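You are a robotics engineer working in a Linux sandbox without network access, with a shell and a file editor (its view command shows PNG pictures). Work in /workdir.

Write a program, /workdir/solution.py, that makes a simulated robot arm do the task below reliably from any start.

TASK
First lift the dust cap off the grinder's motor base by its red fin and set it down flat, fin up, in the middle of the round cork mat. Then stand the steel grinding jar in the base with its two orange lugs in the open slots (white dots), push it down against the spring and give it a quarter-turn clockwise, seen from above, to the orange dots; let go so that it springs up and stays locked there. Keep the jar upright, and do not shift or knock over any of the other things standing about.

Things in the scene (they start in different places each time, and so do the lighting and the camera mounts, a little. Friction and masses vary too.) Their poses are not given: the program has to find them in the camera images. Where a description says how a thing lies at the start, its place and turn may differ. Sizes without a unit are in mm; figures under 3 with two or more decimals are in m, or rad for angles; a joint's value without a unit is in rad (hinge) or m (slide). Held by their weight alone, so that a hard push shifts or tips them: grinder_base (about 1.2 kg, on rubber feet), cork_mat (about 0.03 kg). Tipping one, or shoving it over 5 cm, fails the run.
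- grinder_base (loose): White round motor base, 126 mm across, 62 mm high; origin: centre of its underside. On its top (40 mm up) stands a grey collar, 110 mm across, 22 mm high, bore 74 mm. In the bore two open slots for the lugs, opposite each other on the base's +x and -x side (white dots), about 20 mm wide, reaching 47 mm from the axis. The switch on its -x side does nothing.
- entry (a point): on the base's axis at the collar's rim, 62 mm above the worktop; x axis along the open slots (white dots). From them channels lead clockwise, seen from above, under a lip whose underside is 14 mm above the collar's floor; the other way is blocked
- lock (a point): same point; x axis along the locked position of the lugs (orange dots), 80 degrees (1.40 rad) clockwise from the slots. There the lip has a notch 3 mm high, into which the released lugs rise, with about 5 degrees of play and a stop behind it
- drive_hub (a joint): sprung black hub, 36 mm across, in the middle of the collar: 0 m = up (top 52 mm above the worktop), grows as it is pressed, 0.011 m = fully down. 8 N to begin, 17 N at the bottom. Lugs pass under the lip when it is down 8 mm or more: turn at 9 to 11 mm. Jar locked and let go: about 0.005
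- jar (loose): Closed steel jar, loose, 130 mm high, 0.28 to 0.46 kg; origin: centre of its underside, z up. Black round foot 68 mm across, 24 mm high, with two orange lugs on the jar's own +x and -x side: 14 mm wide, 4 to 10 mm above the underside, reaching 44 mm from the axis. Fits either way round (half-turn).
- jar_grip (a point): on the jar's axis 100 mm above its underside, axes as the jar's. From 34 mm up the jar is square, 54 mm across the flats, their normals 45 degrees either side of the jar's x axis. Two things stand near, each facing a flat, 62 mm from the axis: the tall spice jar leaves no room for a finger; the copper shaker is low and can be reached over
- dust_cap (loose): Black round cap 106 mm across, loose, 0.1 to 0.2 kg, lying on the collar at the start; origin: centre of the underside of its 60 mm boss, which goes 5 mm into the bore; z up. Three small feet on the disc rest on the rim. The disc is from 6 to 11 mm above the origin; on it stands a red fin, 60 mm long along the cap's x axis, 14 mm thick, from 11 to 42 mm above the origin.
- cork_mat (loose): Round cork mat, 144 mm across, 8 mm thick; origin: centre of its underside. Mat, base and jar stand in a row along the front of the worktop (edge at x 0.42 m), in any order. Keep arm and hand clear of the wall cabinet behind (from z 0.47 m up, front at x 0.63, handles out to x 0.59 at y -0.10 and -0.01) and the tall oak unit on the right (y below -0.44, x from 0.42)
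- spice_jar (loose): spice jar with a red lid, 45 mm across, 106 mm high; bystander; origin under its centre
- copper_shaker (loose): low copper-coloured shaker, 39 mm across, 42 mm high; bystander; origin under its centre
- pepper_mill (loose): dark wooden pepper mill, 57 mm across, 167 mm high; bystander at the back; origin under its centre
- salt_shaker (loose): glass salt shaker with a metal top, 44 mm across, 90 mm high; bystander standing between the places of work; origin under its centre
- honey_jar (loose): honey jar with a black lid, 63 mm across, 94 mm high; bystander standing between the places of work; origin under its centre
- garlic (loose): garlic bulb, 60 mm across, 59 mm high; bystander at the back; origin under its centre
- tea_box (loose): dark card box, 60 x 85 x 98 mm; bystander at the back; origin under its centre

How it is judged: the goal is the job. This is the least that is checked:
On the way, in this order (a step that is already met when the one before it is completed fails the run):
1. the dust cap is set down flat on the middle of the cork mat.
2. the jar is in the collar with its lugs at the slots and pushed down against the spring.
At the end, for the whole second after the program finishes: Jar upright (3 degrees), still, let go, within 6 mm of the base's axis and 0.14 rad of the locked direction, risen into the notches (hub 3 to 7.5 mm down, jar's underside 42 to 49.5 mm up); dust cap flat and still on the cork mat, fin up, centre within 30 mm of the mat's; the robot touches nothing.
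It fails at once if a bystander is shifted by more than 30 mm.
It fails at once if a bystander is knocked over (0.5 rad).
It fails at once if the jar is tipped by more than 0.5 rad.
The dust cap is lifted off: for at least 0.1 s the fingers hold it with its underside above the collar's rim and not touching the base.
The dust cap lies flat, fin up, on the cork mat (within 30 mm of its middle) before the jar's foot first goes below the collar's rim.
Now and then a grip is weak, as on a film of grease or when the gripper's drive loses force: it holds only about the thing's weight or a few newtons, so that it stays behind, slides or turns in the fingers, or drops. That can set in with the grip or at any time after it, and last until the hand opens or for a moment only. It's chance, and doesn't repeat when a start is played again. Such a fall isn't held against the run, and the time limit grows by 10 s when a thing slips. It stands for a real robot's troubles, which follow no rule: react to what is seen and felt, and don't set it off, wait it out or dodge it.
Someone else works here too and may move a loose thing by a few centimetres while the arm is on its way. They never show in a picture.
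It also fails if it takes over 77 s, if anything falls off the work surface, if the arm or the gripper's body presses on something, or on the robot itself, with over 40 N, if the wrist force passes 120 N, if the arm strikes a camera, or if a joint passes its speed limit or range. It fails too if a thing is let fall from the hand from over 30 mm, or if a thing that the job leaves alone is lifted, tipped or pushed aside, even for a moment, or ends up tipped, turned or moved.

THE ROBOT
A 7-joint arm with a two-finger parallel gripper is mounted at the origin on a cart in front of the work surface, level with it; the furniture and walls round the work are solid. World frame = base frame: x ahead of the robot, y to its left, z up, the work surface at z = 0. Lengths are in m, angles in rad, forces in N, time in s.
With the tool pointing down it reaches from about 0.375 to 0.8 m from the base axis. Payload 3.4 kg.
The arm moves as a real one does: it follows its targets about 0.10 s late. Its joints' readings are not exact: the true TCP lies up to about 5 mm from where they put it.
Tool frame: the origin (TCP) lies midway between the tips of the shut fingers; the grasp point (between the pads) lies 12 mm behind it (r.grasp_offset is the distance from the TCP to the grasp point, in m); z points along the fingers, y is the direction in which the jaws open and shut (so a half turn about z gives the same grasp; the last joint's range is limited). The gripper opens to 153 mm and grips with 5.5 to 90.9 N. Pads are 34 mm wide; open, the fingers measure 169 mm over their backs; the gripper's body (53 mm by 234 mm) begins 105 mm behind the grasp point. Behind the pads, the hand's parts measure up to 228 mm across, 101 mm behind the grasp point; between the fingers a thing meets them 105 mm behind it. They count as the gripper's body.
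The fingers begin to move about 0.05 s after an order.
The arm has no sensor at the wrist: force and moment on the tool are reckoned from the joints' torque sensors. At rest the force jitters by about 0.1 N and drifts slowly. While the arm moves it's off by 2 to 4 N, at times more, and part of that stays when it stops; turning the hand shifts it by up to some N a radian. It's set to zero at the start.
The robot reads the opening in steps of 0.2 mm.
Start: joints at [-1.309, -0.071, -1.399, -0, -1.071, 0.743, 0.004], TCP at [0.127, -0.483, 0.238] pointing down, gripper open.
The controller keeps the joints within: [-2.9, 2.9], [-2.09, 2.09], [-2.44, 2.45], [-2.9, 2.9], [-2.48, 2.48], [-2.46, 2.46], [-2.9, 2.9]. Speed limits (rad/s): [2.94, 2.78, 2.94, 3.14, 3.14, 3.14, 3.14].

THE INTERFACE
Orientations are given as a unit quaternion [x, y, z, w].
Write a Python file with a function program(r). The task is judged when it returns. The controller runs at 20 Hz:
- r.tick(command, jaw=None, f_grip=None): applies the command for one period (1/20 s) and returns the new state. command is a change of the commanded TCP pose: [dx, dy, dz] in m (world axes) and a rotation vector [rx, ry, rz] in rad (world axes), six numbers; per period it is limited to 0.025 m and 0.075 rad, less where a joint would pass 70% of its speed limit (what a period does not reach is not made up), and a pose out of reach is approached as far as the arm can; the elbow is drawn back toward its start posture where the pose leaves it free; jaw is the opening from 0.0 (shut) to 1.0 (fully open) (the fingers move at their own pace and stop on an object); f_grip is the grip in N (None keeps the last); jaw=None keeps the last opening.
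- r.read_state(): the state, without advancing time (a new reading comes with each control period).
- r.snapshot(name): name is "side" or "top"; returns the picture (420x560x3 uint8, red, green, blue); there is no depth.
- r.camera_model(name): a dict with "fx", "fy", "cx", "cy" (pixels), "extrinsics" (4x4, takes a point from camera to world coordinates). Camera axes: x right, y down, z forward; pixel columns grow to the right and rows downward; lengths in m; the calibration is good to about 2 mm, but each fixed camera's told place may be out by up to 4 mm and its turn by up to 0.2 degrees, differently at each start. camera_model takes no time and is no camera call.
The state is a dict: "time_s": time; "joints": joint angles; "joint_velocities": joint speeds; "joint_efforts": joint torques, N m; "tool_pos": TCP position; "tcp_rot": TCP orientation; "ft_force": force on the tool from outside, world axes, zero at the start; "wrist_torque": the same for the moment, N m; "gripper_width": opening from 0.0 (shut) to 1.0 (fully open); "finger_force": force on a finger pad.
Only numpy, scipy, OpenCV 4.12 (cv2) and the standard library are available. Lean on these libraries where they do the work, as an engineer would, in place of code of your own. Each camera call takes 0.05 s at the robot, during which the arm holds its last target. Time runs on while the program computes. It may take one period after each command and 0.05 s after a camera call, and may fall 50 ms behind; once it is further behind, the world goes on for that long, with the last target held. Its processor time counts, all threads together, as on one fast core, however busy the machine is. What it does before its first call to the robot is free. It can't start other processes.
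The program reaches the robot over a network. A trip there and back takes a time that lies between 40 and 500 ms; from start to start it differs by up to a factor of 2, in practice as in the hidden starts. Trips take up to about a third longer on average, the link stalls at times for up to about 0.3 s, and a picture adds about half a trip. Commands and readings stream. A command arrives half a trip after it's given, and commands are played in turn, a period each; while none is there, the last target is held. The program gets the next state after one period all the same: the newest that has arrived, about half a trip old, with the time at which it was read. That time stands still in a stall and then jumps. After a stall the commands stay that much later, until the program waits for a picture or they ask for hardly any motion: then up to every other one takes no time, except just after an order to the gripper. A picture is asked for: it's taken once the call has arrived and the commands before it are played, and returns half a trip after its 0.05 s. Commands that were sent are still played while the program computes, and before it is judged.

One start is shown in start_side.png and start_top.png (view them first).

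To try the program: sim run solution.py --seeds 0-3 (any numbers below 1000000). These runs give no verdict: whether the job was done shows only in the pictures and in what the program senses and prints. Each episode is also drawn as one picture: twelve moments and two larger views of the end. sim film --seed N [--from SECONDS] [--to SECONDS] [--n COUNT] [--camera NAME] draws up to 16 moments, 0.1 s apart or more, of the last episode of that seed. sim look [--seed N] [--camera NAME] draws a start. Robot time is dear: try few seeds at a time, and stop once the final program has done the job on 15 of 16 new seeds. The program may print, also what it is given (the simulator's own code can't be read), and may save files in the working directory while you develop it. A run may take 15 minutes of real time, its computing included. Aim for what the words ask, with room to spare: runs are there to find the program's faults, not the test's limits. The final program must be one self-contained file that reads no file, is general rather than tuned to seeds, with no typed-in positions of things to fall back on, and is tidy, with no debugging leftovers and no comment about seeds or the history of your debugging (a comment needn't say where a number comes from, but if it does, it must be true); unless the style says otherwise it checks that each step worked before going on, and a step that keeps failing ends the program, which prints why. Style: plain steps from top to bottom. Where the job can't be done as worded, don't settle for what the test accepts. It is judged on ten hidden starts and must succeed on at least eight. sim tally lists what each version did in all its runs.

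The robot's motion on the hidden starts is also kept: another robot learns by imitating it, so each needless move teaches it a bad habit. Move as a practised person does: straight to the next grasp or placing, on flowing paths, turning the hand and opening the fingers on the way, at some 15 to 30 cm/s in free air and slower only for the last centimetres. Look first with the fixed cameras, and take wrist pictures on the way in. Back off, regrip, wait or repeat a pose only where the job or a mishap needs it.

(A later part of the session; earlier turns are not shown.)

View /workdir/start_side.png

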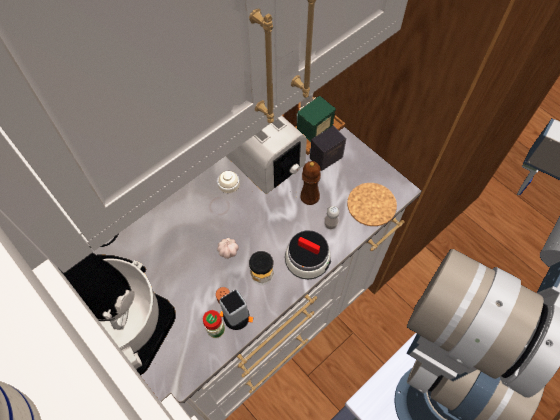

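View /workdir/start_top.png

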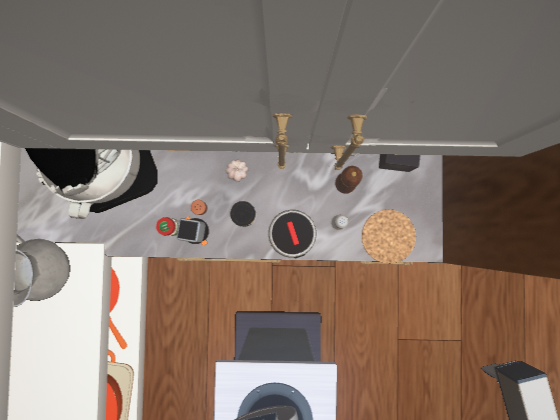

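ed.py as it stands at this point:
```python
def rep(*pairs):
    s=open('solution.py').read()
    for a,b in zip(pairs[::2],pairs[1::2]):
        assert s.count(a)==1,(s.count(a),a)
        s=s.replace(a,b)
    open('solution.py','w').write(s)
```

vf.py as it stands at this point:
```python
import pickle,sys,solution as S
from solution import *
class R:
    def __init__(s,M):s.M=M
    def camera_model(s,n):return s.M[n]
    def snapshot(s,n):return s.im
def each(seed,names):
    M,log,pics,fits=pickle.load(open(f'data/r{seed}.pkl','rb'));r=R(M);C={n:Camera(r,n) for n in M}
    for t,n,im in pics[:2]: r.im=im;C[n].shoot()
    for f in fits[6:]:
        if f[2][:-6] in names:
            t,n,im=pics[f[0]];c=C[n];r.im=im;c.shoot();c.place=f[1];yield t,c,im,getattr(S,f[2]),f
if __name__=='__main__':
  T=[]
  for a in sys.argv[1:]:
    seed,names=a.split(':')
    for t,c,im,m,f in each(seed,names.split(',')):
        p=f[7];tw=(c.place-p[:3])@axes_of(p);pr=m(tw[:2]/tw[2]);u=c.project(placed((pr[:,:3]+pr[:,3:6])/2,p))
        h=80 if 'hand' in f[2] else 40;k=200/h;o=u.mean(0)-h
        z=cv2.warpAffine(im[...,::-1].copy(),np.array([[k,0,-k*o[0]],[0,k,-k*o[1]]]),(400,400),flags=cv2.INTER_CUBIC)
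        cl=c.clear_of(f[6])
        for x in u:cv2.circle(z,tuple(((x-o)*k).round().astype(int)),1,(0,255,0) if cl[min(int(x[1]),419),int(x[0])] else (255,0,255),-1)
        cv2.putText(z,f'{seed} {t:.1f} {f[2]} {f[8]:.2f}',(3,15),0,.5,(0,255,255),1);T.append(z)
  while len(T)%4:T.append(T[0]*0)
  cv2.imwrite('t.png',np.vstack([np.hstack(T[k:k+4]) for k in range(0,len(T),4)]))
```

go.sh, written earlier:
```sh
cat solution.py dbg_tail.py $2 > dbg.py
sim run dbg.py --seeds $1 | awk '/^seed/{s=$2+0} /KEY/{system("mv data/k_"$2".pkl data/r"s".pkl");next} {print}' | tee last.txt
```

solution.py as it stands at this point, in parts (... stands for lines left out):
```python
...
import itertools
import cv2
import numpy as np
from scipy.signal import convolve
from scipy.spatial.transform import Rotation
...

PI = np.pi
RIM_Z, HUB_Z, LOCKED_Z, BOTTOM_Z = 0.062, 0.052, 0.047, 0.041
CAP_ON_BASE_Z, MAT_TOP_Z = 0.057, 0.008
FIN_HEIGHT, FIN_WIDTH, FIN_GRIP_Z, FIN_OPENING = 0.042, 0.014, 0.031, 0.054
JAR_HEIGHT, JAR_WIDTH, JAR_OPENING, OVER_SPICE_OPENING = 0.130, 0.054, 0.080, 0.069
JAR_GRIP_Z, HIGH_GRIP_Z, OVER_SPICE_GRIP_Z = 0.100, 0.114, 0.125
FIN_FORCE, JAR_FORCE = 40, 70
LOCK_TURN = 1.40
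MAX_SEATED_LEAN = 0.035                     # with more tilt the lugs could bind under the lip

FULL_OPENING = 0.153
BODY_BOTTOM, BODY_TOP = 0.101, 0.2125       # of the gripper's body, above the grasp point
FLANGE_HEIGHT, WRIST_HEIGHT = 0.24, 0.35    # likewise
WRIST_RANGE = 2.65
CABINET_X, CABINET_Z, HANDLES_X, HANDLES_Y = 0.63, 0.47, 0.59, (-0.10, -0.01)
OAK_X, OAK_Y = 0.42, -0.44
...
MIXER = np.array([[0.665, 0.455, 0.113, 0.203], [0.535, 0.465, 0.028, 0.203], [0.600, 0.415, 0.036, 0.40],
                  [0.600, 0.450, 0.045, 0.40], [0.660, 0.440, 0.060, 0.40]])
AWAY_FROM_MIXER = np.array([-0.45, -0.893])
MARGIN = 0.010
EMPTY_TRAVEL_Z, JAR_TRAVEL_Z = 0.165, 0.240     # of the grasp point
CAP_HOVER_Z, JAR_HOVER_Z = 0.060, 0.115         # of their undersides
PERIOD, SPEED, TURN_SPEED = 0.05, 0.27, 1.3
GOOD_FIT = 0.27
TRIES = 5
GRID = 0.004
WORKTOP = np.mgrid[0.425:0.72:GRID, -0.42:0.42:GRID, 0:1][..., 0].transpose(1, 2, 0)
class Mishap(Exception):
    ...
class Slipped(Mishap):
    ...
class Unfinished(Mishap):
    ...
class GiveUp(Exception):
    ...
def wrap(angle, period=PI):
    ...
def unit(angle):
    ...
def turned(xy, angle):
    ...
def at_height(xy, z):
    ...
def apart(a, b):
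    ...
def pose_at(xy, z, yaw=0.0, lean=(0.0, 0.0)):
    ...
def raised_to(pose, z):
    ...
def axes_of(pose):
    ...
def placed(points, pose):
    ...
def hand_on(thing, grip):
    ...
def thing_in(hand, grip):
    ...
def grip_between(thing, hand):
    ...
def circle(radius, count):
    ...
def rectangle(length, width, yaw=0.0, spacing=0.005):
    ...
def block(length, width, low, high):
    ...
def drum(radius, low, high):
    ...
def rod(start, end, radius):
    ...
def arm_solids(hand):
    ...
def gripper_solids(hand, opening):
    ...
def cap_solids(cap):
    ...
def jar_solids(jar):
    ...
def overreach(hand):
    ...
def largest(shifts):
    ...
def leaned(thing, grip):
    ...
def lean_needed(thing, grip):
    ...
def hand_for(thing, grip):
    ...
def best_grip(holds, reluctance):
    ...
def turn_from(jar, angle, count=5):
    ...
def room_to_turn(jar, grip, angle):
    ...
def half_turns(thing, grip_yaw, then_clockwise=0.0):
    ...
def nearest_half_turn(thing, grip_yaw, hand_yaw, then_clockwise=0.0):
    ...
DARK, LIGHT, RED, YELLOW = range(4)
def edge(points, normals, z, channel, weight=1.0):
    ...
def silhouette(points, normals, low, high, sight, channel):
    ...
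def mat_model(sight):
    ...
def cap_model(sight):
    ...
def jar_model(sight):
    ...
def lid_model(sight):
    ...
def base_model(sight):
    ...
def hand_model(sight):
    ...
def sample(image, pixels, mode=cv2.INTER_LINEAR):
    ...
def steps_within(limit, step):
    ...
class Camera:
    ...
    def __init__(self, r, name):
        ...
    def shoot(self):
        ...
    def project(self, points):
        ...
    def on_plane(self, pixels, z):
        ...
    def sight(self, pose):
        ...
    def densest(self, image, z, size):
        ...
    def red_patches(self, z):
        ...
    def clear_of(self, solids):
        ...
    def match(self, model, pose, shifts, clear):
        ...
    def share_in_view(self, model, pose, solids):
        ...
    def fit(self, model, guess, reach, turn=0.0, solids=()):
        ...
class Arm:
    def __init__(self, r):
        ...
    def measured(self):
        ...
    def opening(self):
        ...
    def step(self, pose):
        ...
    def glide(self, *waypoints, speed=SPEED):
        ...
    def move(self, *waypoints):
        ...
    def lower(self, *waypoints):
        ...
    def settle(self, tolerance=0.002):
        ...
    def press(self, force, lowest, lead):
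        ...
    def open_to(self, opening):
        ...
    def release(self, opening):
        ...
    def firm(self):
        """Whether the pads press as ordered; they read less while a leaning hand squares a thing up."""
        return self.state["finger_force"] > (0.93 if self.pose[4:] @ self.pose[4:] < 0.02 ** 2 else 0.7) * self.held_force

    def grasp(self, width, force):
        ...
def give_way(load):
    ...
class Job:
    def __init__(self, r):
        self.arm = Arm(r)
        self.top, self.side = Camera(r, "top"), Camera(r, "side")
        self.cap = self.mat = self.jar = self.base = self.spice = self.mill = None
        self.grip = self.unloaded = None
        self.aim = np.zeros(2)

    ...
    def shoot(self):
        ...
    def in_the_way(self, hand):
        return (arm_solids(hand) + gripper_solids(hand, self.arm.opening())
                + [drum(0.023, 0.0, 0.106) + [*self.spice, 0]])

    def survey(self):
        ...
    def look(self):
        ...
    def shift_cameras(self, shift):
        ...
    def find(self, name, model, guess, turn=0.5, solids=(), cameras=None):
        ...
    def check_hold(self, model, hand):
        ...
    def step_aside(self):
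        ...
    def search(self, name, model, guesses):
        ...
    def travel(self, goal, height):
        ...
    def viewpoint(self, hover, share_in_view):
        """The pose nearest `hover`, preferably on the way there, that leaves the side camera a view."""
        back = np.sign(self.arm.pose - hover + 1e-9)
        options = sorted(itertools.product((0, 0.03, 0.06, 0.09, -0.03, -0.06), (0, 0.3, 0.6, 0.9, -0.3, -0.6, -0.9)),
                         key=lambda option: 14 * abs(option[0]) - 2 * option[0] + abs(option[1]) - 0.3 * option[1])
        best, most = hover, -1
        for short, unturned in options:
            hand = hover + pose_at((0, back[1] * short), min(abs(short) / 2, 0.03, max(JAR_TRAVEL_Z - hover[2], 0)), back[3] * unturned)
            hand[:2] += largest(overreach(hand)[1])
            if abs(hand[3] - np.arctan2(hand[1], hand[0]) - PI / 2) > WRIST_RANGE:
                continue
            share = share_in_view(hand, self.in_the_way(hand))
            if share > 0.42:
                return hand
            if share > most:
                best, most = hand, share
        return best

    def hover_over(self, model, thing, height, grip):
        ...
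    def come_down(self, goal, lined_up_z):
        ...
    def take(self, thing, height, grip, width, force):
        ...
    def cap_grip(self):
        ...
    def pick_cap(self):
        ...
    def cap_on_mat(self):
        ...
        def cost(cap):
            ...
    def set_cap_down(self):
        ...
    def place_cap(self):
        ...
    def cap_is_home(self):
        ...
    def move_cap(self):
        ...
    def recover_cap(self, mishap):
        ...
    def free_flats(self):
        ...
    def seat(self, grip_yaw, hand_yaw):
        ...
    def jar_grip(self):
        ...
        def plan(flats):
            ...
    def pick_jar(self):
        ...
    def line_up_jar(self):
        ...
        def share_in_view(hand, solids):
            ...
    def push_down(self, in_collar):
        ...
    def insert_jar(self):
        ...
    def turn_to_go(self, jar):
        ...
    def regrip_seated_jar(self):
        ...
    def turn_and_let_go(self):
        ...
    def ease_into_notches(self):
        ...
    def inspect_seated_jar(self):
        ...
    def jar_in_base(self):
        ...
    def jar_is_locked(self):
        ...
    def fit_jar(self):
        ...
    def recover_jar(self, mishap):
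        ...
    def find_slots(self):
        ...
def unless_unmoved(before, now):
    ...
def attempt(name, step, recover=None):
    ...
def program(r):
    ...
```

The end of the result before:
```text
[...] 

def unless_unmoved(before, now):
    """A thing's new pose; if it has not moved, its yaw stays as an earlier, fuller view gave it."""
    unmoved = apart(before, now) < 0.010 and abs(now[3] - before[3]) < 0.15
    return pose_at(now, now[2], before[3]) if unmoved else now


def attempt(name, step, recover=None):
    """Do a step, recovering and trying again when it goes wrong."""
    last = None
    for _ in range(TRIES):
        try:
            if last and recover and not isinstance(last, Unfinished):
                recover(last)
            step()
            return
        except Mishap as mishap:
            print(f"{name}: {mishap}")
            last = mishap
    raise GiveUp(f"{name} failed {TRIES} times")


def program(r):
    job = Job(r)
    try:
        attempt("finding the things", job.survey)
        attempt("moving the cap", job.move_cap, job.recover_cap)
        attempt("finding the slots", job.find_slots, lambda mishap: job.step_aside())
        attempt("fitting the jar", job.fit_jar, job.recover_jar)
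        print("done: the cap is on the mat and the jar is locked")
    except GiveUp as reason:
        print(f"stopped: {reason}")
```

```bash
cd /workdir; python3 - <<'E'
from ed import rep
rep("""        return self.state["finger_force"] > (0.93 if self.pose[4:] @ self.pose[4:] < 0.02 ** 2 else 0.7) * self.held_force
""","""        share = 0.93 if np.linalg.norm(self.pose[4:]) < 0.02 else 0.7
        return self.state["finger_force"] > share * self.held_force
""",
"""            hand = hover + pose_at((0, back[1] * short), min(abs(short) / 2, 0.03, max(JAR_TRAVEL_Z - hover[2], 0)), back[3] * unturned)
""","""            higher = min(abs(short) / 2, 0.03, max(JAR_TRAVEL_Z - hover[2], 0))
            hand = hover + pose_at((0, back[1] * short), higher, back[3] * unturned)
""",
"drum(0.023, 0.0, 0.106)","drum(SPICE_RADIUS, 0.0, SPICE_HEIGHT)",
"FIN_FORCE, JAR_FORCE =","SPICE_RADIUS, SPICE_HEIGHT = 0.023, 0.106\nFIN_FORCE, JAR_FORCE =",
"""        self.grip = self.unloaded = None
        self.aim = np.zeros(2)
""","""        self.grip = None                    # on the thing held, or last held
        self.unloaded = None                # the arm's state before the jar was pushed down
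        self.aim = np.zeros(2)              # correction learnt from touching the collar's rim
""")
E
awk 'length>120' solution.py; python3 -m pyflakes solution.py 2>&1 | head; sed -n 1,48p solution.py
sim run solution.py --seeds 100-107 | sed 's/(forces smoothed[^)]*)//' | grep -v -e drawn -e printed
```

```text
"""Set the grinder's dust cap on the cork mat, then lock the jar into the base.

A pose is [x, y, z, yaw, lean_x, lean_y]: the lean is the tilt of the up axis towards x and y.
The hand's pose is that of its grasp point, and its yaw is the direction in which the jaws move.
A grip is the hand's pose in the frame of the thing held.
Things are found by fitting their known outlines to the pictures. The gripper's body is fitted in
the same pictures, so that the errors of camera and arm largely cancel.
"""
import itertools

import cv2
import numpy as np
from scipy.signal import convolve
from scipy.spatial.transform import Rotation

cv2.setNumThreads(1)

PI = np.pi
RIM_Z, HUB_Z, LOCKED_Z, BOTTOM_Z = 0.062, 0.052, 0.047, 0.041
CAP_ON_BASE_Z, MAT_TOP_Z = 0.057, 0.008
FIN_HEIGHT, FIN_WIDTH, FIN_GRIP_Z, FIN_OPENING = 0.042, 0.014, 0.031, 0.054
JAR_HEIGHT, JAR_WIDTH, JAR_OPENING, OVER_SPICE_OPENING = 0.130, 0.054, 0.080, 0.069
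JAR_GRIP_Z, HIGH_GRIP_Z, OVER_SPICE_GRIP_Z = 0.100, 0.114, 0.125
SPICE_RADIUS, SPICE_HEIGHT = 0.023, 0.106
FIN_FORCE, JAR_FORCE = 40, 70
LOCK_TURN = 1.40
MAX_SEATED_LEAN = 0.035                     # with more tilt the lugs could bind under the lip

FULL_OPENING = 0.153
BODY_BOTTOM, BODY_TOP = 0.101, 0.2125       # of the gripper's body, above the grasp point
FLANGE_HEIGHT, WRIST_HEIGHT = 0.24, 0.35    # likewise
WRIST_RANGE = 2.65
CABINET_X, CABINET_Z, HANDLES_X, HANDLES_Y = 0.63, 0.47, 0.59, (-0.10, -0.01)
OAK_X, OAK_Y = 0.42, -0.44
# The fixed stand mixer's bowl, handle and head as upright cylinders: x, y, radius, top.
MIXER = np.array([[0.665, 0.455, 0.113, 0.203], [0.535, 0.465, 0.028, 0.203], [0.600, 0.415, 0.036, 0.40],
                  [0.600, 0.450, 0.045, 0.40], [0.660, 0.440, 0.060, 0.40]])
AWAY_FROM_MIXER = np.array([-0.45, -0.893])
MARGIN = 0.010

EMPTY_TRAVEL_Z, JAR_TRAVEL_Z = 0.165, 0.240     # of the grasp point
CAP_HOVER_Z, JAR_HOVER_Z = 0.060, 0.115         # of their undersides
PERIOD, SPEED, TURN_SPEED = 0.05, 0.27, 1.3
GOOD_FIT = 0.27
TRIES = 5

GRID = 0.004
WORKTOP = np.mgrid[0.425:0.72:GRID, -0.42:0.42:GRID, 0:1][..., 0].transpose(1, 2, 0)
seed 100: ran (25.43 s, 0.64 s of it while the program computed)
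  peaks : {'wrist_N': 40.73, 'joint_speed': 0.36}
    done: the cap is on the mat and the jar is locked
seed 101: ran (26.47 s, 0.57 s of it while the program computed)
  peaks : {'wrist_N': 44.88, 'joint_speed': 0.39}
    fitting the jar: the jar came down on the collar's rim
    done: the cap is on the mat and the jar is locked
seed 102: ran (24.33 s, 0.53 s of it while the program computed)
  peaks : {'wrist_N': 37.28, 'joint_speed': 0.52}; upsets: ['cork_mat was moved 26 mm at 5.6 s']
    done: the cap is on the mat and the jar is locked
seed 103: ran (25.07 s, 0.52 s of it while the program computed)
  peaks : {'wrist_N': 48.12, 'joint_speed': 0.37}; upsets: ['cork_mat was moved 18 mm at 7.8 s']
    done: the cap is on the mat and the jar is locked
seed 104: ran (31.23 s, 0.92 s of it while the program computed)
  peaks : {'wrist_N': 38.12, 'joint_speed': 0.53}
    fitting the jar: the jar is 64 degrees short of the lock
    fitting the jar: the jar is 48 degrees short of the lock
    done: the cap is on the mat and the jar is locked
seed 105: ran (25.06 s, 0.47 s of it while the program computed)
  peaks : {'wrist_N': 45.1, 'joint_speed': 0.34}; upsets: ['cork_mat was moved 29 mm at 6.7 s']
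    stopped: the jar is not where the base was
seed 106: ran (25.67 s, 0.53 s of it while the program computed)
  peaks : {'wrist_N': 46.88, 'joint_speed': 0.37}
    done: the cap is on the mat and the jar is locked
seed 107: ran (26.15 s, 0.61 s of it while the program computed)
  peaks : {'wrist_N': 34.03, 'joint_speed': 0.45}
    the jar was not felt to rise into the notches
    done: the cap is on the mat and the jar is locked
8 run
```

```bash
cd /workdir; cp $(ls -t pics/film_*_105.png | head -1) s.png; sed -i 's/PROBE=False/PROBE=True/' dbg_tail.py; for s in 101 104 105 107; do bash go.sh $s-$s | awk '/^seed.*ran/{print} /pick_jar/{p=1} p'; done; python3 vf.py 101:jar,base 105:lid,base 104:lid 107:lid
```

View /workdir/s.png

View /workdir/t.png

```text
seed 101: ran (26.91 s, 0.65 s of it while the program computed)
    9.38 13.79 pick_jar [0.53  0.228 0.1   3.154 0.    0.   ]
        16.38 side hand [ 0.518 -0.046  0.216  3.712] d [-0.2 -1.2  0. ] q0.63 v0.68
        16.38 side jar [ 0.52  -0.045  0.116  2.927] d [ 1.9 -1.1  0. ] q0.59 v0.71
        16.43 side base [ 0.515 -0.045  0.    -0.215] d [-2.5 -0.8  0. ] q0.69 v0.78
    13.79 16.43 line_up_jar [ 0.518 -0.045  0.215  3.712  0.     0.   ]
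    17.23 18.77 push_down [ 0.514 -0.044  0.139  3.712  0.     0.   ] F [-8.7 -2.8 -0.2 -0.3] [ 1.9  1.5 50.   0.4]
    18.77 21.38 turn_and_let_go [ 0.516 -0.044  0.146  2.302  0.     0.   ] F [ -1.   -3.2 -45.9  -0. ] [8.  2.2 3.6 1.4]
        23.00 side hand [ 0.516 -0.045  0.213  2.902] d [ 0.  -0.8  0. ] q0.72 v0.70
        23.05 side lid [ 0.517 -0.045  0.047  1.562] d [2.  0.3 2.6] q0.56 v0.51
        23.05 side base [ 0.515 -0.045  0.    -0.215] d [-0.2  0.8  0. ] q0.67 v0.51
        23.05 side base [ 0.515 -0.045  0.    -0.215] d [-0.2  0.8  0. ] q0.67 v0.51
    21.38 23.05 inspect_seated_jar [ 0.516 -0.044  0.212  2.902  0.     0.   ]
    done: the cap is on the mat and the jar is locked
    PROBE underside at 47.1 mm
    left 2.0 deg, off 1.3 mm
seed 101 drawn, picture: /workdir/pics/film_62_101.png
1 run
seed 104: ran (33.73 s, 1.02 s of it while the program computed)
    9.93 13.64 pick_jar [0.516 0.007 0.1   2.396 0.055 0.073]
        16.10 side hand [ 0.537 -0.325  0.216  2.221] d [-0.6 -2.5  0. ] q0.65 v0.46
        16.10 side jar [ 0.534 -0.321  0.116  3.007] d [-3.5  2.5  0. ] q0.51 v0.61
        16.10 side base [ 0.54  -0.321  0.    -0.135] d [1.7 2.7 0. ] q0.57 v0.83
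    13.64 16.10 line_up_jar [ 0.538 -0.323  0.215  2.221  0.073  0.065]
    16.99 18.59 push_down [ 0.54  -0.32   0.139  2.221  0.073  0.057] F [-8.1 -0.3 -2.2 -0.1] [ 0.9  5.2 45.2  0.3]
    18.59 19.70 turn_and_let_go [ 0.54  -0.318  0.139  1.939  0.085  0.063] F [ -0.9  -5.9 -38.4  -0.2] [9.3 0.6 6.1 0.3]
        20.88 side hand [ 0.542 -0.29   0.227  1.939] d [ 2.5 -2.5  0. ] q0.62 v0.48
        20.92 side lid [ 0.539 -0.317  0.047  2.725] d [-0.6  4.2  0. ] q0.36 v0.57
        20.92 side base [ 0.537 -0.318  0.    -0.135] d [-3.  3.  0.] q0.57 v0.49
        20.92 side base [ 0.537 -0.318  0.    -0.145] d [-3.   3.  -0.6] q0.57 v0.49
    19.70 20.92 inspect_seated_jar [ 0.54  -0.288  0.227  1.939  0.085  0.063]
    fitting the jar: the jar is 64 degrees short of the lock
    22.38 22.97 push_down [ 0.539 -0.313  0.142  1.939  0.     0.035] F [-1.1 -5.  -0.2 -0.2] [ 4.5  0.  32.4  0. ]
    22.97 24.12 turn_and_let_go [ 0.541 -0.313  0.141  1.601  0.012  0.035] F [ -0.4  -2.9 -28.9  -0.1] [4.9 1.  2.6 0.2]
        25.23 side hand [ 0.54  -0.314  0.211  1.601] d [ 0. -1.  0.] q0.65 v0.50
        25.27 side lid [ 0.538 -0.311  0.047  2.411] d [-1.   6.1  1.4] q0.33 v0.53
        25.27 side base [ 0.537 -0.317  0.    -0.135] d [-3.   4.4  0. ] q0.53 v0.38
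        25.27 side base [ 0.537 -0.317  0.    -0.145] d [-3.   4.2 -0.6] q0.53 v0.38
    24.12 25.27 inspect_seated_jar [ 0.541 -0.313  0.212  1.601  0.012  0.035]
    fitting the jar: the jar is 46 degrees short of the lock
    26.51 27.05 push_down [ 0.538 -0.309  0.143  1.626 -0.     0.021] F [-4.  -3.8  0.  -0.1] [ 1.5  2.2 34.4  0.1]
    27.05 28.85 turn_and_let_go [ 0.538 -0.309  0.148  0.811  0.001  0.021] F [  0.   -4.3 -34.2  -0.2] [6.4 2.2 0.  0.2]
        29.88 side hand [ 0.536 -0.308  0.211  0.811] d [-1.4  0.5  0. ] q0.62 v0.55
        29.88 side lid [ 0.54  -0.314  0.047  1.597] d [ 1.9 -2.7  0. ] q0.42 v1.00
        29.93 side base [ 0.538 -0.316  0.    -0.135] d [-1.7  4.8  0. ] q0.58 v0.49
        29.93 side base [ 0.538 -0.316  0.    -0.135] d [-1.7  4.8  0. ] q0.58 v0.49
    28.85 29.93 inspect_seated_jar [ 0.538 -0.309  0.212  0.811  0.001  0.021]
    done: the cap is on the mat and the jar is locked
    PROBE underside at 47.0 mm
    left -0.6 deg, off 7.4 mm
seed 104 drawn, picture: /workdir/pics/film_63_104.png
1 run
seed 105: ran (25.41 s, 0.69 s of it while the program computed)
    10.18 13.96 pick_jar [ 0.499 -0.308  0.1    1.125 -0.045  0.022]
        17.31 side hand [0.503 0.248 0.216 0.85 ] d [1.6 4.5 0. ] q0.57 v0.46
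        17.31 side jar [0.502 0.246 0.116 0.065] d [0.8 2.8 0. ] q0.58 v0.67
        17.38 side base [0.497 0.241 0.    0.065] d [-4.8 -3.   0. ] q0.70 v0.80
    13.96 17.38 line_up_jar [ 0.501  0.244  0.215  0.85  -0.038  0.033]
    18.27 19.93 push_down [ 0.498  0.24   0.139  0.85  -0.038  0.033] F [-5.5 -2.7 -0.5 -0.7] [ 2.2  2.5 45.9  0.4]
    19.93 22.67 turn_and_let_go [ 0.496  0.24   0.146 -0.56   0.027  0.042] F [ -1.7  -0.5 -42.8  -0.8] [10.6  5.3 10.7  0.8]
        24.02 side hand [ 0.495  0.268  0.226 -0.56 ] d [ 0.5 -1.7  0. ] q0.66 v0.41
        24.02 side lid [ 0.449  0.256  0.047 -1.285] d [-47.8  14.7   3.4] q0.51 v0.84
        24.02 side base [0.497 0.243 0.    0.065] d [0.  2.2 0. ] q0.41 v0.13
        24.08 side base [0.489 0.241 0.    0.21 ] d [-7.2 -0.5  8.3] q0.41 v0.14
    22.67 24.08 inspect_seated_jar [ 0.496  0.27   0.227 -0.56   0.027  0.042]
    stopped: the jar is not where the base was
    left 2.9 deg, off 50.3 mm
seed 105 drawn, picture: /workdir/pics/film_64_105.png
1 run
seed 107: ran (28.77 s, 0.62 s of it while the program computed)
    9.26 13.89 pick_jar [ 0.556  0.26   0.1    0.478 -0.057 -0.041]
        16.69 side hand [ 0.5   -0.055  0.216  1.575] d [ 1.5 -2.8  0. ] q0.68 v0.46
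        16.69 side jar [ 0.499 -0.057  0.116  0.79 ] d [ 1.5 -5.5  0. ] q0.58 v0.67
        16.74 side base [ 0.496 -0.046  0.     0.79 ] d [-0.6  5.5  0. ] q0.67 v0.81
    13.89 16.74 line_up_jar [ 0.498 -0.052  0.215  1.575  0.01   0.   ]
    17.55 19.15 push_down [ 0.496 -0.046  0.14   1.575  0.01   0.   ] F [-5.1 -5.4 -0.8 -0.9] [ 0.   0.  39.   0.5]
    the jar was not felt to rise into the notches
    19.15 23.50 turn_and_let_go [ 0.496 -0.049  0.147  0.105  0.002 -0.01 ] F [ -0.2  -9.6 -39.8  -0.2] [8.3 4.1 3.9 1.7]
        24.56 side hand [ 0.497 -0.042  0.211  0.165] d [1.7 7.5 0. ] q0.66 v0.90
        24.61 side lid [ 0.493 -0.048  0.047 -0.67 ] d [-3.3  1.3 -2.9] q0.66 v0.81
        24.61 side base [ 0.494 -0.05   0.     0.79 ] d [-2.5 -3.9  0. ] q0.58 v0.56
        24.61 side base [ 0.493 -0.051  0.     0.745] d [-3.1 -4.7 -2.6] q0.65 v0.56
    23.50 24.61 inspect_seated_jar [ 0.496 -0.049  0.212  0.165  0.002 -0.01 ]
    done: the cap is on the mat and the jar is locked
    PROBE underside at 47.0 mm
    left -3.4 deg, off 3.8 mm
seed 107 drawn, picture: /workdir/pics/film_65_107.png
1 run
```

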